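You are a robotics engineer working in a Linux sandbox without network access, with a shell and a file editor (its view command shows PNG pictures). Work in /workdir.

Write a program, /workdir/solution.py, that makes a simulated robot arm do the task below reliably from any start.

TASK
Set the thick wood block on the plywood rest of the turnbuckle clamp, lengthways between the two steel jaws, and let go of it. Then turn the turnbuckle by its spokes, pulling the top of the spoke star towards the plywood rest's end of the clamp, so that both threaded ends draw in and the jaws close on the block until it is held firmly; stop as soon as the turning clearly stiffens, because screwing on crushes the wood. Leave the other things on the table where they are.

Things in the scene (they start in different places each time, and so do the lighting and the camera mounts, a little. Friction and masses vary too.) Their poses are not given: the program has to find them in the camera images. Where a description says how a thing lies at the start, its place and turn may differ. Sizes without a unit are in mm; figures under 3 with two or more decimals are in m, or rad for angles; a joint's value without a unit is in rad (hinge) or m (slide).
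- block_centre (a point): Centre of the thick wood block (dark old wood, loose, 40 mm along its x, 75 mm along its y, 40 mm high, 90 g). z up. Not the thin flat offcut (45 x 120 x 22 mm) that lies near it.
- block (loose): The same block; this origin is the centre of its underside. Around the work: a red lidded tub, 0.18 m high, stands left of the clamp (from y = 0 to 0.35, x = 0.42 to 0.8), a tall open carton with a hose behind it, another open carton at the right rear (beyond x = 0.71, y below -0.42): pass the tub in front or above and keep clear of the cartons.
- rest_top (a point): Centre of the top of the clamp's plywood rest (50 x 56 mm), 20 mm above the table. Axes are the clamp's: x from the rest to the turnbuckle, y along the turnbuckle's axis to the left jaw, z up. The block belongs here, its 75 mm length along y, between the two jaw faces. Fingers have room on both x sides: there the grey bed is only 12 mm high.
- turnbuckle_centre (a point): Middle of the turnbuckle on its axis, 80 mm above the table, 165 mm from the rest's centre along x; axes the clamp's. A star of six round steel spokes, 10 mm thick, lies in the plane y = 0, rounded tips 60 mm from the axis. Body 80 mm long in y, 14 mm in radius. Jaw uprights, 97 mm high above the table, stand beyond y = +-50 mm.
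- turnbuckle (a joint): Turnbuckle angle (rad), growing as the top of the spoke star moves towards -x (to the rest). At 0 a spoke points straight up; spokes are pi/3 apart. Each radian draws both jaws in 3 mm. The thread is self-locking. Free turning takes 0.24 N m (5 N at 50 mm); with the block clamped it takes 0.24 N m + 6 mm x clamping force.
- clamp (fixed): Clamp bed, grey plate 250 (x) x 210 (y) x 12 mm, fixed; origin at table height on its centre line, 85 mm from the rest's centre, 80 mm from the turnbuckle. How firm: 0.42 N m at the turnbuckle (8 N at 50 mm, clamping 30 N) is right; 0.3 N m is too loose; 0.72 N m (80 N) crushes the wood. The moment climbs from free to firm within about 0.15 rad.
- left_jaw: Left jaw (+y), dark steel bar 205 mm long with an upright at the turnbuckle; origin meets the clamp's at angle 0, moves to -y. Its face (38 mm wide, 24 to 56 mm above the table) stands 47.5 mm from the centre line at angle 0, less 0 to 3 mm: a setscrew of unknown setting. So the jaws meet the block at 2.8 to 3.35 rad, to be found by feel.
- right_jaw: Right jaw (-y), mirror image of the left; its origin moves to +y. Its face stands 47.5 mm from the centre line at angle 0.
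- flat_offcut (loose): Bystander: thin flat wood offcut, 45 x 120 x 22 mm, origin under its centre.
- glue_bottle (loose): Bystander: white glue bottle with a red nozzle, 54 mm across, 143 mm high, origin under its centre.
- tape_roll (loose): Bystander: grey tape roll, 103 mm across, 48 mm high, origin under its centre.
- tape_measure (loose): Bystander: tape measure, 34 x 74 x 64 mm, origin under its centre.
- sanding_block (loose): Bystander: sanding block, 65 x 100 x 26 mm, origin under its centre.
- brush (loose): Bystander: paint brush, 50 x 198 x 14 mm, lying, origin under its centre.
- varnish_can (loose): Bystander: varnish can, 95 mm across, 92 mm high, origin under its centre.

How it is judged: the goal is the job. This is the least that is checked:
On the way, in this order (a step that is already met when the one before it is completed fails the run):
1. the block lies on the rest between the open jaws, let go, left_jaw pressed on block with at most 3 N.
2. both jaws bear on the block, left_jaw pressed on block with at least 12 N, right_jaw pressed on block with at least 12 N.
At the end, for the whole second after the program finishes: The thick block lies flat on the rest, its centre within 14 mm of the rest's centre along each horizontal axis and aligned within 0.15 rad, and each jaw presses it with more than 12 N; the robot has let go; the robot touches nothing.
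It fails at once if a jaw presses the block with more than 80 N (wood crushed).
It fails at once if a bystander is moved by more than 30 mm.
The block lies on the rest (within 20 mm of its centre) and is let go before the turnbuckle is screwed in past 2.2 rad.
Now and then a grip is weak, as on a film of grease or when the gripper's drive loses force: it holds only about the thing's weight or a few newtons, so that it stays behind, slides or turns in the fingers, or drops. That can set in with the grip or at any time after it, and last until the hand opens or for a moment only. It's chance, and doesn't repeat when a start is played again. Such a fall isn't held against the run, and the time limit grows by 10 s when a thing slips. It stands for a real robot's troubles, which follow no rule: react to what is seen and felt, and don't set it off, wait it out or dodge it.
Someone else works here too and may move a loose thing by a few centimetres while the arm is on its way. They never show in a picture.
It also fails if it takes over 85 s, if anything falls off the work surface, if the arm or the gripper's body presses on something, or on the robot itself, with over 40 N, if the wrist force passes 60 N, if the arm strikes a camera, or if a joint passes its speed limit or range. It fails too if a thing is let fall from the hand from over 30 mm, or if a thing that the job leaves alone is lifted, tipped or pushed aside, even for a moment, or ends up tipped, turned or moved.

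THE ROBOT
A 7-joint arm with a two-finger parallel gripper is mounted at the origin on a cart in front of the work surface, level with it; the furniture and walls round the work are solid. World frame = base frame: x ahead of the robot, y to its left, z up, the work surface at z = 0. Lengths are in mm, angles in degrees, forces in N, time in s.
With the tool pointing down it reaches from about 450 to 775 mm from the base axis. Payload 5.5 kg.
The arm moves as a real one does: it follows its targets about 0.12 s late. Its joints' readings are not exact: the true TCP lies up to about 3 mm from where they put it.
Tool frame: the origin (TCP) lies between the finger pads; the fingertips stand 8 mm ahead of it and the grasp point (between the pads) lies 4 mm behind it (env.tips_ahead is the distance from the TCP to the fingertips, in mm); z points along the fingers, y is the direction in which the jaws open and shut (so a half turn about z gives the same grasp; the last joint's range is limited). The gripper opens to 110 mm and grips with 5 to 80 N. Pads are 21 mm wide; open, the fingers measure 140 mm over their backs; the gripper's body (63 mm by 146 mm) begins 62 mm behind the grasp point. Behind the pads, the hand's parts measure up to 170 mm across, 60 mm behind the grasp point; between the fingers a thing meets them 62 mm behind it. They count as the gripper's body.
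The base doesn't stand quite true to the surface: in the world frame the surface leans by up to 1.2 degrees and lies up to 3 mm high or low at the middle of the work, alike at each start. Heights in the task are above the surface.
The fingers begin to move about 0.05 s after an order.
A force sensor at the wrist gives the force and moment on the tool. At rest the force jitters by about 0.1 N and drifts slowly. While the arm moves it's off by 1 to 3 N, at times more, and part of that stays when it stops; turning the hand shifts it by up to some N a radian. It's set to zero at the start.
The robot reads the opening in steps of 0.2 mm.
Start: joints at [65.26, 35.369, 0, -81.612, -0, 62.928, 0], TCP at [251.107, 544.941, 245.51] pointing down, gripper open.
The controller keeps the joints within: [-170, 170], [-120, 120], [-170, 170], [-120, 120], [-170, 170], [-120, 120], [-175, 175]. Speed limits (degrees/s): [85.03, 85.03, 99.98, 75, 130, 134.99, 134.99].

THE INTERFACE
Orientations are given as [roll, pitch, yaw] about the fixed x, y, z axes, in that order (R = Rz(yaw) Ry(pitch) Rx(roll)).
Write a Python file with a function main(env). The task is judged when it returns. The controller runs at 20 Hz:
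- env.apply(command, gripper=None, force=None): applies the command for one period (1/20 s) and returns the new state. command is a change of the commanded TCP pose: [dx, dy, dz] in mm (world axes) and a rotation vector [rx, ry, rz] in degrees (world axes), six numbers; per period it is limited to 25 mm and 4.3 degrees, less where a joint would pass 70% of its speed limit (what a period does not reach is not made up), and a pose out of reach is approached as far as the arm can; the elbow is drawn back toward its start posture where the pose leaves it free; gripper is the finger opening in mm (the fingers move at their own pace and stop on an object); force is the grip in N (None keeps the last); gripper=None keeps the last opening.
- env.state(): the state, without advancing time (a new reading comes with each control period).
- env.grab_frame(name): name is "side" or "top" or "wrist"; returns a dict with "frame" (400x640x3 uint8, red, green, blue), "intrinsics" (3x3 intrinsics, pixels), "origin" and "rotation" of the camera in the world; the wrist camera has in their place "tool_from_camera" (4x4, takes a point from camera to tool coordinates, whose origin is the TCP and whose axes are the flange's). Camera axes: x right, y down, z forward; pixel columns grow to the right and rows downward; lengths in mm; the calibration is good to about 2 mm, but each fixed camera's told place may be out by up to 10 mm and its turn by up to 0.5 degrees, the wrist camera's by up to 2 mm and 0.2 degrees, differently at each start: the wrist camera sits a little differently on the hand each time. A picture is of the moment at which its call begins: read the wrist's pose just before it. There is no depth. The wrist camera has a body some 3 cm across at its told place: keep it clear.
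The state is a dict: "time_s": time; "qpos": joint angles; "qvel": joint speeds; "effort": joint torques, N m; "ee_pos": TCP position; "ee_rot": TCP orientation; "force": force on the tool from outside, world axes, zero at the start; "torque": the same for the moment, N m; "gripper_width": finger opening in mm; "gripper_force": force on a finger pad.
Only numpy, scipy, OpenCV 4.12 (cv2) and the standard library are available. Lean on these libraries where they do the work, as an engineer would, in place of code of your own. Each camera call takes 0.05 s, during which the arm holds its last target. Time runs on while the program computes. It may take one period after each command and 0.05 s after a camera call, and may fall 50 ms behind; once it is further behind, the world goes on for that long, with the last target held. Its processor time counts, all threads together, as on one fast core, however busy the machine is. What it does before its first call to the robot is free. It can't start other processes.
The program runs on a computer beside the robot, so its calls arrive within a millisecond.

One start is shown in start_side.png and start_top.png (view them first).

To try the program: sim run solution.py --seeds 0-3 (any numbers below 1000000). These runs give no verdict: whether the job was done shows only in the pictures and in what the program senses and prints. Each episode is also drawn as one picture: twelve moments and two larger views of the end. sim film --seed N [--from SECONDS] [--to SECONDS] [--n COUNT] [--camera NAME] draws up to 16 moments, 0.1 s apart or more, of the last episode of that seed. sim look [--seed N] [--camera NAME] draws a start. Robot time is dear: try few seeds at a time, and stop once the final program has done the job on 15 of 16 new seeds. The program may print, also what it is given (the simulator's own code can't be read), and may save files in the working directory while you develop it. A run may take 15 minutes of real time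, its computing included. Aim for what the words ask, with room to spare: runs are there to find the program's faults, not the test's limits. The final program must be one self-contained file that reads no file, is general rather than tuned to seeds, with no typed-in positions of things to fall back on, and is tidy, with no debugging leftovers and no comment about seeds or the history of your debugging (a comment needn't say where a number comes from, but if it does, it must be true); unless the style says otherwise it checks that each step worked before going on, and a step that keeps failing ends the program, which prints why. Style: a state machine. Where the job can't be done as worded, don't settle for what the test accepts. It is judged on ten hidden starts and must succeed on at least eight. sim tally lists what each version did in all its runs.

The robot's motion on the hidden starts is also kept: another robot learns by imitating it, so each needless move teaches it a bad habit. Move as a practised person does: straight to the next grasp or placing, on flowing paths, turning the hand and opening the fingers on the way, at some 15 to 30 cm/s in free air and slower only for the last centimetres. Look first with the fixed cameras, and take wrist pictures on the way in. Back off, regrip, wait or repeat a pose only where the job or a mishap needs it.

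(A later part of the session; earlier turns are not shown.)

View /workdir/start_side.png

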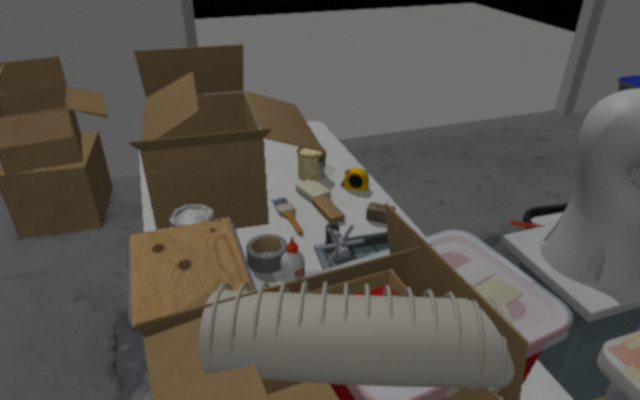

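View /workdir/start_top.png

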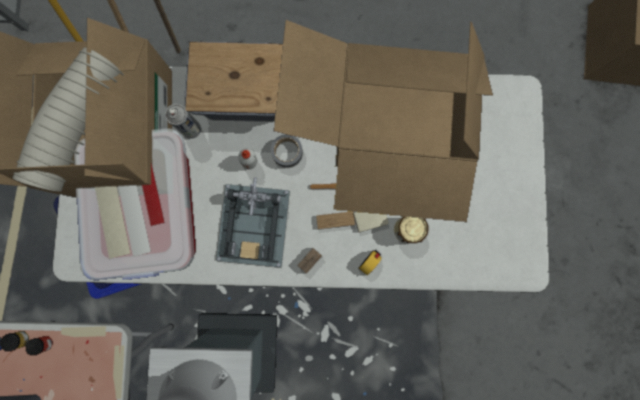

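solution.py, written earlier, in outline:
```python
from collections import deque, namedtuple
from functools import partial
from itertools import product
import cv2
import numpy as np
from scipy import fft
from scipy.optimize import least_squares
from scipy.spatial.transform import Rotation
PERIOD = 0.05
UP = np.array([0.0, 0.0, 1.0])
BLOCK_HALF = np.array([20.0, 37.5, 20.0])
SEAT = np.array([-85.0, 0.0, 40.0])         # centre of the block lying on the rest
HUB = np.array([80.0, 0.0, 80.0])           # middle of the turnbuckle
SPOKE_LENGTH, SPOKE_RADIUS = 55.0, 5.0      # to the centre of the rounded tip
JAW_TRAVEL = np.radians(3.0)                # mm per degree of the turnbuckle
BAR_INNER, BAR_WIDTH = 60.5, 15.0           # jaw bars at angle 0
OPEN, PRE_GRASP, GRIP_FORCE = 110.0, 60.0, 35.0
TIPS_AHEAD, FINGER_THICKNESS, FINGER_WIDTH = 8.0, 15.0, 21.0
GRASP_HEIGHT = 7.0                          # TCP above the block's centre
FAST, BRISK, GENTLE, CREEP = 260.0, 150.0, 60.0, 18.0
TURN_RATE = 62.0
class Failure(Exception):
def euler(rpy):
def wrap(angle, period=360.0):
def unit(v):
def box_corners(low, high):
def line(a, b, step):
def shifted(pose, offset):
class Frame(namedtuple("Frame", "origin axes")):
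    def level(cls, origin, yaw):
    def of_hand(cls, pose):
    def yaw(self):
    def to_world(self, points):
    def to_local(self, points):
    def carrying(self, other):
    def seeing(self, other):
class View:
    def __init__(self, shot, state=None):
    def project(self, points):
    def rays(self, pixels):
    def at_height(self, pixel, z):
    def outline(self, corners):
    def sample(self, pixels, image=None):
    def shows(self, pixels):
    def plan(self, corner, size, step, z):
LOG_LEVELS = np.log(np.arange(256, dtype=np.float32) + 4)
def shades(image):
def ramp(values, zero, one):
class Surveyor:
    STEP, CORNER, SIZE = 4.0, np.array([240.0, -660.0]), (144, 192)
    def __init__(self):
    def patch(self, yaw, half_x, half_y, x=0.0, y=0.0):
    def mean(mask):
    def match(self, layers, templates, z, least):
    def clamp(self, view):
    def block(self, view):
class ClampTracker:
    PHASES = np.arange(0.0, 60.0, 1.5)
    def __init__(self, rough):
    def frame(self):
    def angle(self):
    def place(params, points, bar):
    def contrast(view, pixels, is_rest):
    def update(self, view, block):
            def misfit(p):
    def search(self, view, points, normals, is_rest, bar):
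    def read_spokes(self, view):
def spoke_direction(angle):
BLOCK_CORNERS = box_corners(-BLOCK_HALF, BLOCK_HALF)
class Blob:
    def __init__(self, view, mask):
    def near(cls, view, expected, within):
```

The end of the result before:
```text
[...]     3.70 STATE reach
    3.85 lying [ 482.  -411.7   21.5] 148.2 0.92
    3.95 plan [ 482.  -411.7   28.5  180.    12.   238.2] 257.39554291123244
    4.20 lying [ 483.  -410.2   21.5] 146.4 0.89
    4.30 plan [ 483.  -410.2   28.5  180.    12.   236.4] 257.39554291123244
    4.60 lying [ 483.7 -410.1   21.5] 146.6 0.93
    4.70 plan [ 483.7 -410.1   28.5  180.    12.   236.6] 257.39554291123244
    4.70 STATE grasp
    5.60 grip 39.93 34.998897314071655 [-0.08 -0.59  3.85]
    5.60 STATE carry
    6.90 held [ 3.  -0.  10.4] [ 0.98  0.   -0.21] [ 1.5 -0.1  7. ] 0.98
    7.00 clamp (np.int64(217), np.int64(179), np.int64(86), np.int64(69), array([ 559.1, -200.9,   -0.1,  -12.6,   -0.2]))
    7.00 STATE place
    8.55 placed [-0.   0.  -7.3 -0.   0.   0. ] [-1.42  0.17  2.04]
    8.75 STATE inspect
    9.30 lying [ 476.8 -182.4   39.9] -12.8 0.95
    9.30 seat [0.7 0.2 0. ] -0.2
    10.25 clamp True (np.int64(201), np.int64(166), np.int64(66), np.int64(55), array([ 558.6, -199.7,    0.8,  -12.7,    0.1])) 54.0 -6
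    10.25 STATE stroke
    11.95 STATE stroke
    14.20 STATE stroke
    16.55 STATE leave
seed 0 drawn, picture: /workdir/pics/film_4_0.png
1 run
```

```bash
cd /workdir; grep -E ' (M|H|lost) ' d/r_9220520390.txt; cat > show.py <<'E'
import pickle,sys,cv2,numpy as np
o=pickle.load(open(sys.argv[1].replace('.txt','').replace('.pkl','')+'.pkl','rb'))
ims=[]
for n,s,f in o['frames']:
    im=f['frame'][...,::-1].copy();cv2.putText(im,'%.2f'%s['time_s'],(5,390),0,.7,(0,255,255),2);ims.append(im)
while len(ims)%3: ims.append(ims[0]*0)
cv2.imwrite('m.png',np.vstack([np.hstack(ims[i:i+3]) for i in range(0,len(ims),3)]))
if len(sys.argv)>2:
    np.set_printoptions(precision=1,suppress=True,linewidth=200)
    for c,g,s,cpu in o['log']:
        if float(sys.argv[2])<=s['time_s']<=float(sys.argv[3]): print('%.2f'%s['time_s'],c,s['ee_pos'],s['force'],'%.1f %.1f'%(s['gripper_width'],s['gripper_force']))
E
python3 show.py d/r_9220520390 4.7 9
```

View /workdir/m.png

```text
11.00 M -10.0 -10.0 0.008 [-0.5 -0.  -1.3] [ 0.    0.02 -0.01] 0.0 110.11 [-0.1   0.04  0.06]
11.05 M -10.0 -10.0 0.009 [-0.3  0.1 -0.7] [-0.    0.   -0.01] 0.0 110.11 [-0.11  0.03  0.05]
11.10 M -10.0 -10.0 0.002 [-0.3 -0.6 -0.5] [-0.02 -0.02 -0.01] 0.0 110.11 [-0.11 -0.02  0.03]
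11.15 M -10.0 -10.0 -0.011 [-0.6 -0.1 -0.6] [-0.01 -0.01 -0.01] 0.0 110.11 [-0.11  0.01 -0.  ]
11.20 M -9.1 -9.1 -0.017 [-0.7  0.2 -0.5] [-0.01 -0.01  0.  ] 0.0 110.11 [-0.06  0.02 -0.01]
11.25 M -6.8 -6.8 -0.009 [-0.5  0.1 -0.3] [-0.   -0.07 -0.01] 0.39869237691164017 110.11 [-0.03  0.02 -0.01]
11.30 M -4.3 -4.3 0.408 [ 6.  -0.8 -6.5] [-0.05 -0.93 -0.04] 3.399275913834572 110.11 [ 0.16 -0.03 -0.04]
11.35 M -1.4 -1.4 0.202 [ 2.8 -0.4 -4.4] [-0.06 -0.52 -0.02] 2.0049069821834564 110.11 [ 0.19 -0.05 -0.08]
11.40 M 1.9 1.9 0.258 [ 4.7 -0.8 -5.4] [-0.08 -0.79 -0.03] 2.6614681631326675 110.11 [ 0.23 -0.07 -0.09]
11.45 M 5.5 5.5 0.257 [ 5.  -0.8 -5.7] [-0.11 -0.87 -0.02] 2.668574994904702 110.11 [ 0.29 -0.09 -0.08]
11.50 M 9.1 9.1 0.252 [ 5.2 -0.7 -5.6] [-0.12 -0.95 -0.05] 2.651508911512792 110.11 [ 0.35 -0.1  -0.06]
11.55 M 12.8 12.8 0.262 [ 5.6 -0.6 -4.2] [-0.15 -1.02 -0.04] 2.6524780690670013 110.11 [ 0.39 -0.14 -0.03]
11.60 M 16.4 16.4 0.243 [ 5.3 -0.9 -3.6] [-0.17 -1.08 -0.05] 2.6342245331034064 110.11 [ 0.44 -0.16  0.01]
11.65 M 19.8 19.8 0.256 [ 5.6 -0.9 -2.8] [-0.18 -1.11 -0.06] 2.558012902736664 110.11 [ 0.47 -0.18  0.04]
11.70 M 22.9 22.9 0.228 [ 5.3 -1.4 -3.4] [-0.2  -1.11 -0.06] 2.4485657270997763 110.11 [ 0.49 -0.19  0.07]
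11.75 M 25.5 25.5 0.237 [ 5.5 -1.5 -2.6] [-0.18 -1.1  -0.05] 2.400517500936985 110.11 [ 0.49 -0.2   0.08]
11.80 M 27.3 27.3 0.224 [ 5.2 -0.8 -2.3] [-0.17 -1.11 -0.05] 2.3296705819666386 110.11 [ 0.5  -0.2   0.12]
12.85 M -34.0 26.0 0.009 [-1.1 -0.2 -0.9] [-0.01  0.01 -0.  ] 0.0 110.11 [-0.11  0.02  0.06]
12.90 M -34.0 26.0 0.020 [-0.7  0.1 -0.8] [-0.01  0.   -0.  ] 0.0 110.11 [-0.12  0.02  0.04]
12.95 M -34.0 26.0 0.014 [-0.6 -0.4 -0.5] [-0.02 -0.01 -0.01] 0.0 110.11 [-0.12 -0.01  0.03]
13.00 M -34.0 26.0 0.028 [-0.3 -0.3 -0.5] [-0.01 -0.   -0.01] 0.0 110.11 [-0.16  0.02 -0.03]
13.05 M -33.3 26.7 0.024 [-0.2 -0.3 -0.3] [-0.01 -0.01 -0.01] 0.0 110.11 [-0.09  0.02 -0.02]
13.10 M -31.1 28.9 0.613 [ 7.3  0.2 -7.2] [-0.04 -0.91 -0.01] 3.004145175218582 110.11 [-0.    0.   -0.03]
13.15 M -28.7 31.3 0.249 [ 2.2 -0.2 -3.5] [-0.01 -0.3  -0.01] 1.2883047759532928 110.11 [ 0.08 -0.01 -0.08]
13.20 M -25.9 34.1 0.192 [ 1.7 -0.1 -2.5] [-0.03 -0.32 -0.01] 1.3182316347956657 110.11 [ 0.12 -0.02 -0.09]
13.25 M -23.1 36.9 0.276 [ 2.7 -0.1 -3.8] [-0.03 -0.44 -0.02] 1.784854307770729 110.11 [ 0.14 -0.02 -0.09]
13.30 M -20.3 39.7 0.313 [ 3.2 -0.3 -4.4] [-0.05 -0.46 -0.01] 1.7809272184967995 110.11 [ 0.16 -0.04 -0.09]
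13.35 M -17.3 42.7 0.275 [ 3.  -0.1 -3.4] [-0.05 -0.43 -0.02] 1.7333413660526276 110.11 [ 0.17 -0.04 -0.1 ]
13.40 M -14.4 45.6 0.269 [ 2.8 -0.1 -3.9] [-0.03 -0.44 -0.01] 1.8091903254389763 110.11 [ 0.18 -0.05 -0.1 ]
13.45 M -11.5 48.5 0.243 [ 2.6  0.2 -3.4] [-0.05 -0.46 -0.03] 1.890047863125801 110.11 [ 0.2  -0.04 -0.09]
13.50 M -8.5 51.5 0.263 [ 2.9 -0.1 -4.2] [-0.06 -0.5  -0.02] 1.9553017616271973 110.11 [ 0.2  -0.05 -0.1 ]
13.55 M -5.5 54.5 0.269 [ 3.1 -0.  -4.3] [-0.07 -0.52 -0.02] 2.0474307239055634 110.11 [ 0.21 -0.06 -0.1 ]
13.60 M -2.5 57.5 0.284 [ 3.4 -0.4 -5. ] [-0.08 -0.57 -0.03] 2.1948637068271637 110.11 [ 0.23 -0.07 -0.09]
13.65 M 0.6 60.6 0.255 [ 3.9 -0.6 -5.5] [-0.1  -0.7  -0.04] 2.5199248641729355 110.11 [ 0.25 -0.08 -0.09]
13.70 M 4.3 64.3 0.288 [ 4.9 -0.6 -5.2] [-0.12 -0.82 -0.04] 2.624567449092865 110.11 [ 0.29 -0.09 -0.09]
13.75 M 7.9 67.9 0.277 [ 4.9 -0.5 -4.6] [-0.14 -0.92 -0.06] 2.643073271610774 110.11 [ 0.34 -0.12 -0.06]
13.80 M 11.5 71.5 0.279 [ 5.2 -1.5 -3.9] [-0.16 -1.   -0.04] 2.6498216902837157 110.11 [ 0.38 -0.14 -0.04]
13.85 M 15.1 75.1 0.274 [ 5.3 -0.9 -3.6] [-0.18 -1.06 -0.06] 2.645597434602678 110.11 [ 0.42 -0.17 -0.  ]
13.90 M 18.7 78.7 0.259 [ 5.1 -1.3 -3.2] [-0.19 -1.08 -0.06] 2.5919401086866856 110.11 [ 0.46 -0.18  0.03]
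13.95 M 21.9 81.9 0.227 [ 4.6 -1.2 -3.2] [-0.21 -1.1  -0.06] 2.485042652115226 110.11 [ 0.48 -0.2   0.06]
14.00 M 24.7 84.7 0.249 [ 5.  -0.6 -2.3] [-0.19 -1.11 -0.06] 2.400313960388303 110.11 [ 0.49 -0.2   0.09]
14.05 M 26.8 86.8 0.225 [ 4.7 -0.7 -2.6] [-0.19 -1.11 -0.06] 2.3470325488597155 110.11 [ 0.5  -0.21  0.11]
15.10 M -34.0 86.0 0.013 [-0.9  0.4 -0.6] [-0.01  0.    0.  ] 0.0 110.11 [-0.12  0.03  0.05]
15.15 M -34.0 86.0 0.008 [-1.3 -0.1 -0.9] [ 0.    0.01 -0.01] 0.0 110.11 [-0.12  0.02  0.05]
15.20 M -34.0 86.0 0.021 [-0.7 -0.4 -0.5] [-0.    0.01 -0.01] 0.0 110.11 [-0.13 -0.01  0.03]
15.25 M -34.0 86.0 0.022 [-0.6  0.2 -0.4] [-0.01 -0.   -0.  ] 0.0 110.11 [-0.15  0.04 -0.03]
15.30 M -33.3 86.7 0.037 [-0.4 -0.2 -0.6] [-0.   -0.03 -0.01] 0.0 110.11 [-0.09  0.03 -0.01]
15.35 M -31.2 88.8 0.480 [ 5.3 -0.5 -5.8] [-0.05 -0.66 -0.01] 2.2244419902563095 110.11 [ 0.02  0.01 -0.04]
15.40 M -28.7 91.3 0.168 [ 1.1 -0.2 -2.5] [-0.01 -0.23 -0.02] 1.0622697696089745 110.11 [ 0.09 -0.   -0.09]
15.45 M -25.9 94.1 0.237 [ 2.3  0.3 -2.7] [-0.03 -0.36 -0.01] 1.4536289870738983 110.11 [ 0.11 -0.02 -0.1 ]
15.50 M -23.1 96.9 0.299 [ 3.2 -0.5 -3.6] [-0.03 -0.45 -0.  ] 1.838025189936161 110.11 [ 0.14 -0.02 -0.1 ]
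15.55 M -20.3 99.7 0.288 [ 2.8 -0.8 -4.1] [-0.03 -0.44 -0.02] 1.7410380765795708 110.11 [ 0.17 -0.03 -0.09]
15.60 M -17.4 102.6 0.285 [ 3.1 -0.7 -3.5] [-0.03 -0.43 -0.02] 1.728084236383438 110.11 [ 0.18 -0.04 -0.09]
15.65 M -14.4 105.6 0.317 [ 3.6 -0.7 -4.1] [-0.05 -0.46 -0.02] 1.8199429661035538 110.11 [ 0.18 -0.05 -0.1 ]
15.70 M -11.5 108.5 0.276 [ 3.  -0.2 -3.8] [-0.05 -0.49 -0.01] 1.9015970081090927 110.11 [ 0.2  -0.05 -0.09]
15.75 M -8.5 111.5 0.314 [ 3.7 -0.4 -4.3] [-0.06 -0.5  -0.02] 1.9641832262277603 110.11 [ 0.2  -0.06 -0.09]
15.80 M -5.5 114.5 0.279 [ 3.3 -0.  -4.4] [-0.06 -0.52 -0.02] 2.058107480406761 110.11 [ 0.22 -0.06 -0.09]
15.85 M -2.5 117.5 0.286 [ 3.6 -0.2 -4.5] [-0.08 -0.56 -0.03] 2.205983027815819 110.11 [ 0.23 -0.07 -0.09]
15.90 M 0.6 120.6 0.328 [ 5.4 -0.4 -6.5] [-0.11 -0.84 -0.04] 3.0780860781669617 110.11 [ 0.25 -0.08 -0.1 ]
15.95 M 4.1 124.1 0.564 [ 10.7  -0.4 -10.2] [-0.16 -1.74 -0.06] 5.4628756223246455 110.11 [ 0.42 -0.13 -0.1 ]
16.00 M 7.4 127.4 0.778 [ 16.   -1.  -12.5] [-0.21 -2.66 -0.08] 7.6411849446594715 110.11 [ 0.71 -0.2  -0.08]
16.05 M 10.7 130.7 0.992 [ 21.5  -1.6 -14.6] [-0.26 -3.67 -0.09] 9.822669178247452 110.11 [ 1.05 -0.29 -0.02]
16.10 H 0.987 [ 20.7  -5.5 -14.7] [ 577.2 -203.9  134.2  180.2   -0.   257.4]
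16.15 H 0.443 [ 8.7 -2.6 -7.6] [ 577.5 -203.9  134.2  180.2   -0.   257.4]
16.20 H 0.375 [ 7.2 -2.  -5.9] [ 578.6 -204.2  134.3  180.2   -0.   257.4]
16.25 H 0.335 [ 6.4 -1.6 -5.4] [ 579.3 -204.3  134.4  180.2   -0.   257.4]
16.30 H 0.306 [ 5.7 -1.5 -5.2] [ 579.6 -204.4  134.4  180.2   -0.   257.4]
16.35 H 0.285 [ 5.3 -1.1 -4.9] [ 579.7 -204.4  134.4  180.2   -0.   257.4]
16.40 H 0.268 [ 4.9 -1.2 -5. ] [ 579.8 -204.4  134.4  180.2   -0.   257.4]
16.45 H 0.272 [ 5.  -1.1 -5.1] [ 579.8 -204.4  134.4  180.2   -0.   257.4]
16.50 H 0.274 [ 5.1 -1.1 -5.1] [ 579.8 -204.5  134.4  180.2   -0.   257.4]
16.55 H 0.267 [ 5.  -0.9 -4.9] [ 579.8 -204.4  134.4  180.2   -0.   257.4]
4.70 [ 0.6  0.9 -4.8  0.  -0.  -0.1] [ 477.5 -418.2   73.9] [ 0.3 -0.1  0.6] 60.0 0.0
4.75 [ 0.6  0.7 -4.   0.   0.   0. ] [ 478.  -417.7   70.6] [ 0.3 -0.9  1.8] 60.0 0.0
4.80 [ 0.5  0.6 -3.5 -0.   0.   0. ] [ 478.6 -417.1   66.9] [ 0.4 -0.3  0.5] 60.0 0.0
4.85 [ 0.5  0.6 -3.  -0.   0.   0. ] [ 479.1 -416.3   63.1] [ 0.7 -0.6  0.3] 60.0 0.0
4.90 [ 0.5  0.5 -2.9  0.  -0.   0. ] [ 479.6 -415.7   59.7] [ 0.9 -0.2  0.6] 60.0 0.0
4.95 [ 0.5  0.5 -2.9  0.   0.   0. ] [ 480.1 -415.1   56.5] [0.8 0.1 0.7] 60.0 0.0
5.00 [ 0.3  0.5 -2.9  0.   0.   0. ] [ 480.6 -414.5   53.5] [ 0.8 -0.3  1. ] 60.0 0.0
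5.05 [ 0.3  0.5 -2.9  0.   0.   0. ] [ 481.  -414.    50.6] [ 0.5 -0.3  0.8] 60.0 0.0
5.10 [ 0.3  0.5 -2.9  0.   0.   0. ] [ 481.4 -413.5   47.7] [ 0.1 -0.1  0.3] 60.0 0.0
5.15 [ 0.3  0.5 -2.9  0.   0.   0. ] [ 481.8 -413.    44.8] [-0.4 -0.4  0.3] 60.0 0.0
5.20 [ 0.3  0.5 -2.9  0.   0.   0. ] [ 482.1 -412.4   41.8] [ 0.4 -0.6  0.4] 60.0 0.0
5.25 [ 0.3  0.5 -2.6  0.   0.   0. ] [ 482.5 -411.9   38.9] [ 0.5 -1.1  0.9] 60.0 0.0
5.30 [ 0.2  0.4 -2.   0.   0.   0. ] [ 482.8 -411.4   36.1] [ 1.  -0.1  0.2] 60.0 0.0
5.35 [ 0.2  0.3 -1.4  0.   0.   0. ] [ 483.1 -410.9   33.6] [0.7 0.3 1. ] 60.0 0.0
5.40 [ 0.1  0.1 -0.8  0.   0.   0. ] [ 483.3 -410.6   31.6] [ 0.3  0.4 -0.2] 60.0 0.0
5.45 [ 0.   0.  -0.2  0.   0.   0. ] [ 483.4 -410.3   30.1] [ 0.5 -0.1  0.5] 60.0 0.0
5.50 [0. 0. 0. 0. 0. 0.] [ 483.6 -410.1   29.2] [ 0.3 -0.2  0.2] 60.0 0.0
5.55 [0. 0. 0. 0. 0. 0.] [ 483.6 -410.1   28.8] [ 0.7 -0.2  1. ] 50.8 0.0
5.60 [0. 0. 0. 0. 0. 0.] [ 483.6 -410.    28.6] [-0.1 -0.6  3.8] 39.9 35.0
5.65 [-0.2 -0.3  2.   0.   0.   0. ] [ 483.6 -410.    28.7] [0.3 0.3 0.2] 39.9 35.0
5.70 [-0.5 -0.7  3.9  0.   0.   0. ] [ 483.5 -410.1   29.3] [ 0.6  0.1 -1.9] 39.9 35.0
5.75 [-0.7 -1.   5.9  0.   0.   0. ] [ 483.2 -410.4   31.3] [ 0.9 -0.  -2.2] 39.9 35.0
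5.80 [-0.9 -1.4  7.8  0.   0.   0. ] [ 482.8 -411.    35. ] [ 1.   0.3 -2.5] 39.9 35.0
5.85 [-1.1 -1.7  9.8  0.   0.   0. ] [ 482.1 -412.    40.7] [ 1.   0.  -2.7] 39.9 35.0
5.90 [-1.1 -1.7  9.8  0.   0.   0. ] [ 481.3 -413.4   48.2] [ 0.7 -0.9 -1.1] 39.9 35.0
5.95 [-1.1 -1.7  9.8  0.   0.   0. ] [ 480.3 -415.    57.1] [ 1.7 -0.  -0.5] 39.9 35.0
6.00 [-0.9  0.7  8.8  0.  -0.   0.2] [ 479.2 -416.7   66.5] [ 1.5 -0.4  0.3] 39.9 35.0
6.05 [-0.7  3.5  7.6  0.  -0.   0.4] [ 478.2 -417.7   75.8] [ 0.4 -2.1  0.5] 39.9 35.0
6.10 [-0.5  6.3  6.4  0.  -0.   0.6] [ 477.2 -416.8   84.4] [ 0.6 -2.1  1.1] 39.9 35.0
6.15 [-0.3  9.1  5.3  0.  -0.   0.9] [ 476.6 -413.4   92.1] [-0.1 -2.8  1.2] 39.9 35.0
6.20 [-0.  12.1  3.3  0.  -0.   1.1] [ 476.1 -407.4   98.6] [-0.1 -3.1  1.5] 39.9 35.0
6.25 [ 0.  12.6  2.4  0.  -0.   1.1] [ 475.8 -398.7  103.7] [-0.7 -2.6  1.4] 39.9 35.0
6.30 [ 0.  12.8  1.6  0.  -0.   1.1] [ 475.8 -387.8  107.5] [-0.8 -2.3  0.9] 39.9 35.0
6.35 [ 0.  12.9  0.8  0.  -0.   1.1] [ 475.8 -375.8  110.2] [-0.3 -0.9  1.3] 39.9 35.0
6.40 [ 0.  13.   0.   0.  -0.   1.1] [ 475.9 -363.2  112. ] [-0.2 -0.3 -0.2] 39.9 35.0
6.45 [ 0.  13.   0.   0.  -0.   1.1] [ 475.9 -350.4  112.9] [-0.   0.1 -0.1] 39.9 35.0
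6.50 [ 0.  13.   0.   0.  -0.   1.1] [ 475.9 -337.5  113.3] [-1.2 -0.4 -0.7] 39.9 35.0
6.55 [ 0.  13.   0.   0.  -0.   1.1] [ 475.9 -324.5  113.5] [-1.3 -1.1 -0.7] 39.9 35.0
6.60 [ 0.  13.   0.   0.  -0.   1.1] [ 475.9 -311.5  113.5] [-0.6 -0.7 -0.7] 39.9 35.0
6.65 [ 0.  13.   0.   0.  -0.   1.1] [ 475.9 -298.5  113.6] [ 0.6 -0.4 -0.7] 39.9 35.0
6.70 [ 0.  13.   0.   0.  -0.   1.1] [ 475.9 -285.5  113.6] [ 1.2 -0.2  0.4] 39.9 17.8
6.75 [ 0.  13.   0.   0.  -0.   1.1] [ 475.9 -272.5  113.6] [-0.2 -0.3 -0.1] 39.9 15.8
6.80 [ 0.  13.   0.   0.  -0.   1.1] [ 476.  -259.5  113.6] [-0.8 -0.4 -0.6] 39.9 15.6
6.85 [ 0.  13.   0.   0.  -0.   1.1] [ 476.  -246.5  113.6] [ 0.6 -0.2  0.8] 39.9 15.6
6.90 [ 0.  12.6  0.   0.  -0.   1.1] [ 476.  -233.5  113.6] [-1.2  0.   1.2] 39.9 15.6
7.00 [ 0.  10.   0.   0.  -0.   0.9] [ 476.  -212.1  113.6] [-0.7  1.6 -0.2] 39.9 15.6
7.05 [ 0.1  7.4 -1.5 -0.   0.   0.6] [ 475.9 -205.1  113.6] [-0.8 -1.2  0.7] 39.9 15.6
7.10 [ 0.1  4.8 -2.9 -0.   0.   0.4] [ 475.9 -197.6  113. ] [-0.6  1.5  1.3] 39.9 15.6
7.15 [ 0.1  2.2 -4.1 -0.   0.   0.2] [ 476.  -191.   111.4] [-0.4  2.6  1.7] 39.9 15.6
7.20 [ 0.1  0.1 -5.3 -0.   0.   0. ] [ 476.1 -186.2  108.7] [-1.   2.5  1. ] 39.9 15.6
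7.25 [ 0.1  0.1 -6.5 -0.   0.  -0. ] [ 476.2 -183.6  104.8] [-1.1  1.8  0.3] 39.9 15.6
7.30 [ 0.   0.  -6.2 -0.   0.   0. ] [ 476.3 -182.5   99.6] [-1.   0.7  0. ] 39.9 15.6
7.35 [ 0.   0.  -5.8  0.   0.   0. ] [ 476.3 -182.1   93.8] [-0.3  0.5  0.5] 39.9 15.6
7.40 [ 0.   0.  -5.2  0.   0.   0. ] [ 476.3 -181.8   87.9] [-1.   0.4  0.1] 39.9 15.6
7.45 [ 0.   0.  -4.6  0.   0.   0. ] [ 476.3 -181.8   82.2] [-1.   0.8 -0.8] 39.9 15.6
7.50 [ 0.  0. -4.  0.  0.  0.] [ 476.3 -181.7   77. ] [-1.   0.2 -0.6] 39.9 15.6
7.55 [ 0.   0.  -3.4  0.   0.   0. ] [ 476.2 -181.7   72.3] [-0.6  0.4 -1. ] 39.9 15.6
7.60 [ 0.   0.  -2.7  0.   0.   0. ] [ 476.2 -181.7   68.3] [-0.9  0.3 -1.4] 39.9 15.6
7.65 [ 0.   0.  -2.3  0.   0.   0. ] [ 476.2 -181.7   64.8] [-1.3 -0.1 -1. ] 39.9 15.6
7.70 [ 0.   0.  -1.9  0.   0.   0. ] [ 476.2 -181.7   61.8] [-1.   0.3 -1.1] 39.9 15.6
7.75 [ 0.   0.  -1.5  0.   0.   0. ] [ 476.2 -181.7   59.4] [-1.3  0.3 -0.8] 39.9 15.6
7.80 [ 0.   0.  -1.1  0.   0.   0. ] [ 476.2 -181.7   57.4] [-0.7  0.5 -0.8] 39.9 15.6
7.85 [ 0.   0.  -0.9  0.   0.   0. ] [ 476.2 -181.7   55.9] [-0.7  0.1 -0.6] 39.9 15.6
7.90 [ 0.   0.  -0.9  0.   0.   0. ] [ 476.2 -181.7   54.6] [-0.9  0.5 -0.4] 39.9 15.6
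7.95 [ 0.   0.  -0.9  0.   0.   0. ] [ 476.2 -181.7   53.6] [-0.9  0.3 -0.3] 39.9 15.6
8.00 [ 0.   0.  -0.9  0.   0.   0. ] [ 476.2 -181.7   52.7] [-1.1  0.1 -0.3] 39.9 15.6
8.05 [ 0.   0.  -0.9  0.   0.   0. ] [ 476.2 -181.7   51.7] [-0.8  0.5 -0.6] 39.9 15.6
8.10 [ 0.   0.  -0.9  0.   0.   0. ] [ 476.3 -181.7   50.8] [-0.7  0.5 -0.1] 39.9 15.6
8.15 [ 0.   0.  -0.9  0.   0.   0. ] [ 476.3 -181.7   49.9] [-1.1  0.2 -0.2] 39.9 15.6
8.20 [ 0.   0.  -0.9  0.   0.   0. ] [ 476.3 -181.7   49. ] [-1.   0.2 -0.3] 39.9 15.6
8.25 [ 0.   0.  -0.9  0.   0.   0. ] [ 476.3 -181.7   48.1] [-0.8 -0.3  2.7] 39.9 15.6
8.30 [ 0.   0.  -0.9  0.   0.   0. ] [ 476.3 -181.7   47.3] [-1.1  0.1  2.4] 39.9 15.6
8.35 [ 0.   0.  -0.9  0.   0.   0. ] [ 476.3 -181.7   46.4] [-1.7 -0.3  2.9] 39.9 15.6
8.40 [ 0.   0.  -0.7  0.   0.   0. ] [ 476.3 -181.7   45.5] [-1.5 -0.1  2.6] 39.9 15.6
8.45 [ 0.   0.  -0.5  0.   0.   0. ] [ 476.3 -181.7   44.7] [-1.6  0.3  2.6] 39.9 15.6
8.50 [ 0.   0.  -0.4  0.   0.   0. ] [ 476.3 -181.7   44. ] [-1.2  0.3  2.3] 39.9 15.6
8.55 [ 0.   0.  -0.2  0.   0.   0. ] [ 476.2 -181.7   43.4] [-1.4  0.2  2. ] 39.9 15.6
8.60 [0. 0. 0. 0. 0. 0.] [ 476.2 -181.7   43.1] [-1.3  0.1  2.2] 39.9 15.6
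8.65 [0. 0. 0. 0. 0. 0.] [ 476.3 -181.7   42.8] [-0.9 -0.2  0.6] 49.1 0.0
8.70 [0. 0. 0. 0. 0. 0.] [ 476.3 -181.7   42.8] [-0.8  0.1  0.8] 65.8 0.0
8.75 [0. 0. 0. 0. 0. 0.] [ 476.3 -181.7   42.7] [-1.   0.1  0.7] 85.4 0.0
8.80 [0. 0. 2. 0. 0. 0.] [ 476.2 -181.7   42.8] [-0.9  0.1  0.2] 101.2 0.0
8.85 [0. 0. 4. 0. 0. 0.] [ 476.2 -181.7   43.5] [-1.1  0.3 -0.9] 107.0 0.0
8.90 [0. 0. 6. 0. 0. 0.] [ 476.2 -181.6   45.6] [-1.1 -0.2 -1.3] 108.9 0.0
8.95 [0. 0. 8. 0. 0. 0.] [ 476.1 -181.6   49.5] [-2.1 -0.3 -1.5] 109.6 0.0
9.00 [ 0.4 -0.1 10.  -0.1  0.   0. ] [ 476.2 -181.6   55.3] [-1.3 -0.5 -0.7] 109.9 0.0
```

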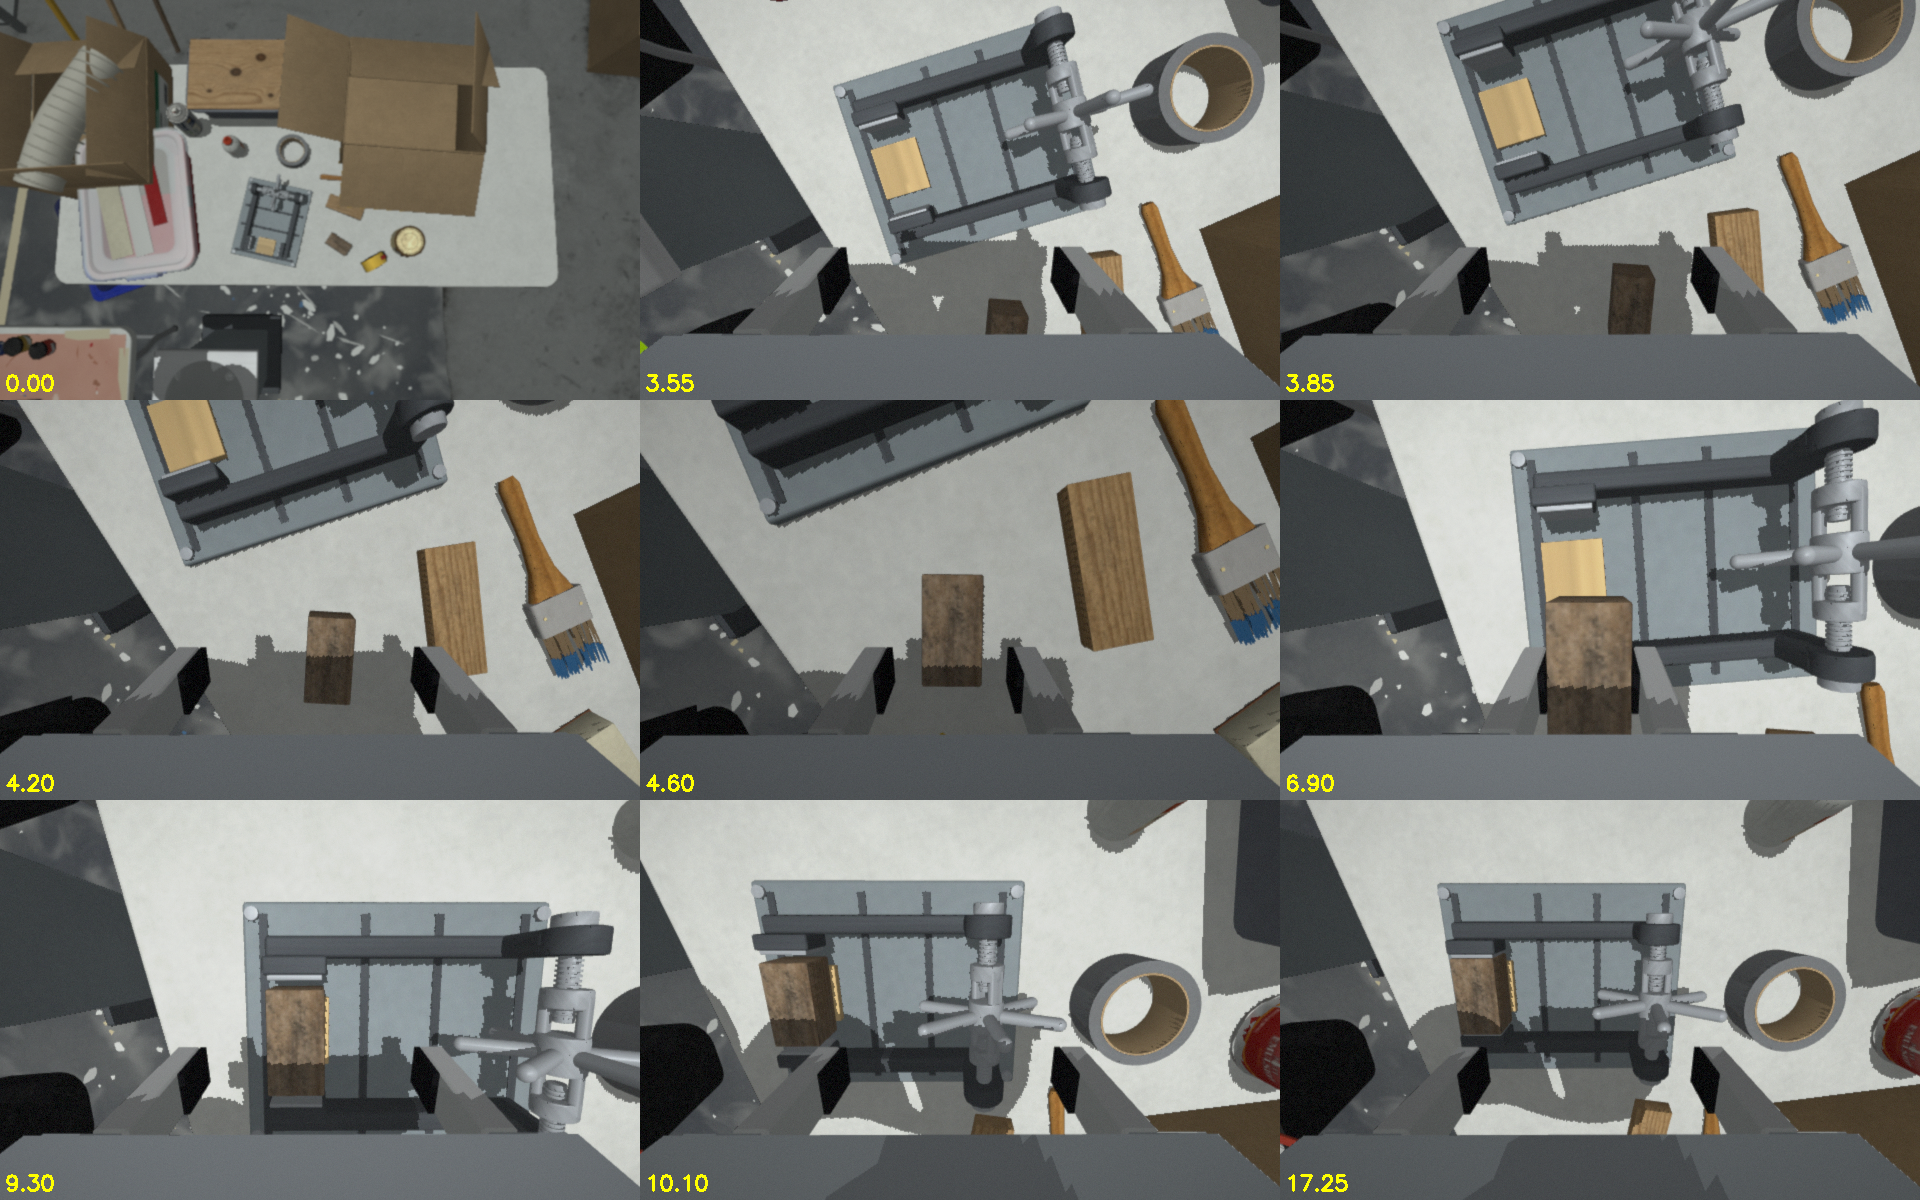

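```bash
cd /workdir; cat > t8.py <<'E'
from solution import *
import pickle,glob
np.set_printoptions(precision=2,suppress=True,linewidth=200)
o=pickle.load(open('d/r_9220520390.pkl','rb'))
W=[View(f,s) for n,s,f in o['frames'][1:]]
def tri(obs):
    O=np.array([v.camera.origin for v,p in obs]);r=unit(np.array([v.rays(np.array(p,float)) for v,p in obs]));A=np.eye(3)-r[:,:,None]*r[:,None]
    c=np.linalg.solve(A.sum(0),np.einsum('nij,nj->i',A,O));return c,np.einsum('nij,nj->ni',A,c-O)
print(tri([(W[0],(560,230)),(W[1],(565,185)),(W[2],(574,114))]))
print(W[7].at_height((1762-1280,1132-800),215),W[7].at_height((639,1085-800),245))
p=pickle.load(open(sorted(glob.glob('d/p1*'))[0],'rb'))
V=[View(f,s) for s,f in p['w']]
far=Frame.level([0,0,-500],0)
data=[(v,45,(530,-197,0),-3.6) for v in V[3:]]+[(W[i],54,(559,-200,0),-12.6) for i in(0,1,4,5,6)]+[(W[7],189,(559,-200,0),-12.6)]
rows=[]
for v,phi,c,y in data:
    T=ClampTracker(Frame.level(c,y));T.fixes=1;T.edges=T.edges[T.edges[:,7]==0]
    if not T.update(v,Frame.level([477,-182,40],y) if phi>50 and v in W[5:] else far): continue
    F=T.frame;cam=F.to_local(v.camera.origin)
    gy,gx=np.meshgrid(np.arange(-115,115,.25),np.arange(-22,22,1.));u=v.project(F.to_world(np.dstack([gx,gy,gx*0+12])))
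    sh=v.shows(u);pr=(v.sample(u)[...,1]*sh).sum(0)/np.maximum(sh.sum(0),1);g=np.gradient(pr);Y=gy[0]
    for s in(-1,1):
        for face in(-1,1):
            yb=s*(63.5+15*(face>0)-phi*JAW_TRAVEL);low=(cam[1]-yb)*s*face>0;z=13 if low else 39
            e=cam[1]+(yb-cam[1])*(cam[2]-12)/(cam[2]-z);m=abs(Y-e)<4
            if sh[:,m].mean(0).min()<.3: continue
            ym=Y[m][(g[m]*s*face).argmax()];rows.append((s,face,low,phi,cam[1],cam[2],ym,(ym-e)*s))
rows=np.array(rows)
def res(x):
    s,face,low,phi,cy,cz,ym,_=rows.T
    yb=s*(np.where(face>0,x[1],x[0])-phi*JAW_TRAVEL);z=np.where(low>0,x[2],x[3])
    return (ym-(cy+(yb-cy)*(cz-12)/(cz-z)))*s
r=least_squares(res,[63.5,78.5,13,39],loss='soft_l1',f_scale=.3);print(r.x);print(np.c_[rows,r.fun])
E
python3 t8.py
```

```text
(array([ 743.43, -413.93,    4.82]), array([[-0.06, -0.24,  0.11],
       [ 0.13,  0.4 , -0.1 ],
       [-0.06, -0.16, -0.01]]))
[ 657.79 -239.4   215.  ] [ 691.04 -201.04  245.  ]
[61.91 77.91 18.12 42.05]
[[  -1.     -1.      1.     45.    206.82  375.54  -65.      3.12    0.89]
 [  -1.      1.      0.     45.    206.82  375.54 -102.75    3.9     1.75]
 [   1.     -1.      0.     45.    206.82  375.54   46.     -3.46   -0.28]
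 [   1.      1.      1.     45.    206.82  375.54   73.5    -2.28    0.19]
 [  -1.     -1.      1.     45.    157.01  360.05  -63.      1.23   -0.43]
 [  -1.      1.      0.     45.    157.01  360.05  -97.75    2.      0.22]
 [   1.     -1.      0.     45.    157.01  360.05   50.5    -2.58    0.16]
 [   1.      1.      1.     45.    157.01  360.05   74.25   -1.66    0.15]
 [  -1.     -1.      1.     45.    112.45  345.38  -62.75    1.08   -0.02]
 [  -1.      1.      0.     45.    112.45  345.38  -94.      1.24   -0.18]
 [   1.     -1.      0.     45.    112.45  345.38   54.     -2.62   -0.31]
 [   1.      1.      1.     45.    112.45  345.38   74.5    -1.53   -0.36]
 [  -1.     -1.      1.     45.     73.57  331.56  -62.25    0.68    0.1 ]
 [  -1.      1.      0.     45.     73.57  331.56  -90.5     0.54   -0.53]
 [   1.     -1.      0.     45.     73.57  331.56   57.75   -2.25   -0.35]
 [   1.      1.      0.     45.     73.57  331.56   75.75   -0.63   -0.01]
 [  -1.     -1.      1.     45.     39.82  318.85  -61.75    0.28    0.18]
 [  -1.      1.      0.     45.     39.82  318.85  -89.75    2.42    1.67]
 [   1.     -1.      1.     45.     39.82  318.85   60.     -1.21    0.05]
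 [   1.      1.      0.     45.     39.82  318.85   79.25   -0.4    -0.18]
 [  -1.     -1.      1.     45.     11.28  306.75  -61.     -0.39   -0.05]
 [  -1.      1.      0.     45.     11.28  306.75  -88.75    3.79    3.34]
 [   1.     -1.      1.     45.     11.28  306.75   60.75   -0.56    0.18]
 [   1.      1.      0.     45.     11.28  306.75   82.75    0.07   -0.1 ]
 [  -1.     -1.      1.     45.     -8.42  298.01  -61.     -0.33    0.33]
 [  -1.      1.      0.     45.     -8.42  298.01  -83.5     0.3     0.07]
 [   1.     -1.      1.     45.     -8.42  298.01   60.5    -0.89   -0.54]
 [   1.     -1.      0.     45.    121.52  278.29   52.     -2.33    0.33]
 [   1.      1.      1.     45.    121.52  278.29   74.5    -1.47    0.03]
 [  -1.     -1.      1.     45.    128.28  309.26  -63.      1.22   -0.5 ]
 [   1.     -1.      0.     45.    128.28  309.26   52.     -2.44    0.18]
 [   1.      1.      1.     45.    128.28  309.26   74.5    -1.47    0.05]
 [  -1.     -1.      1.     45.     48.61  310.1   -62.      0.49    0.18]
 [  -1.      1.      0.     45.     48.61  310.1   -89.      0.43   -0.47]
 [   1.     -1.      1.     45.     48.61  310.1    60.     -1.19    0.22]
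 [   1.      1.      0.     45.     48.61  310.1    78.75   -0.14    0.18]
 [  -1.     -1.      1.     45.     42.59  328.97  -61.75    0.28    0.19]
 [  -1.      1.      0.     45.     42.59  328.97  -87.5     0.3    -0.43]
 [   1.     -1.      1.     45.     42.59  328.97   59.75   -1.45   -0.14]
 [   1.      1.      0.     45.     42.59  328.97   78.75   -0.52   -0.25]
 [  -1.     -1.      1.     54.    -11.27  331.61  -59.5    -1.33   -0.51]
 [  -1.      1.      0.     54.    -11.27  331.61  -80.75   -0.87   -0.95]
 [   1.     -1.      1.     54.    -11.27  331.61   60.75   -0.15    0.3 ]
 [   1.      1.      0.     54.    -11.27  331.61   83.75    0.05   -0.29]
 [  -1.     -1.      0.     54.    -73.21  305.32  -57.5    -1.9     0.03]
 [  -1.      1.      0.     54.    -73.21  305.32  -79.75    3.83    4.45]
 [   1.     -1.      1.     54.    -73.21  305.32   60.5    -0.63   -1.4 ]
 [  -1.     -1.      1.     54.      0.07  256.02  -60.25   -0.67   -0.35]
 [  -1.      1.      0.     54.      0.07  256.02  -84.5    -0.6    -1.14]
 [   1.     -1.      1.     54.      0.07  256.02   61.25    0.33    0.65]
 [   1.      1.      0.     54.      0.07  256.02   85.75    0.67    0.13]
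 [  -1.     -1.      1.     54.     55.16  250.6   -61.25    0.09   -0.84]
 [   1.     -1.      1.     54.     55.16  250.6    59.75   -0.95    0.57]
 [   1.      1.      0.     54.     55.16  250.6    78.25   -0.04    0.3 ]
 [  -1.     -1.      1.     54.     76.53  294.42  -63.25    2.09    1.17]
 [  -1.      1.      0.     54.     76.53  294.42  -92.75    0.99   -0.38]
 [   1.     -1.      0.     54.     76.53  294.42   55.     -4.     -2.  ]
 [   1.      1.      1.     54.     76.53  294.42   74.75   -0.92   -0.3 ]
 [  -1.     -1.      1.    189.     78.52  321.4   -55.5     1.47    0.86]
 [  -1.      1.      0.    189.     78.52  321.4   -84.5     1.83    0.72]
 [   1.     -1.      0.    189.     78.52  321.4    47.25   -3.97   -1.91]
 [   1.      1.      1.    189.     78.52  321.4    68.5    -0.07    0.7 ]]
```

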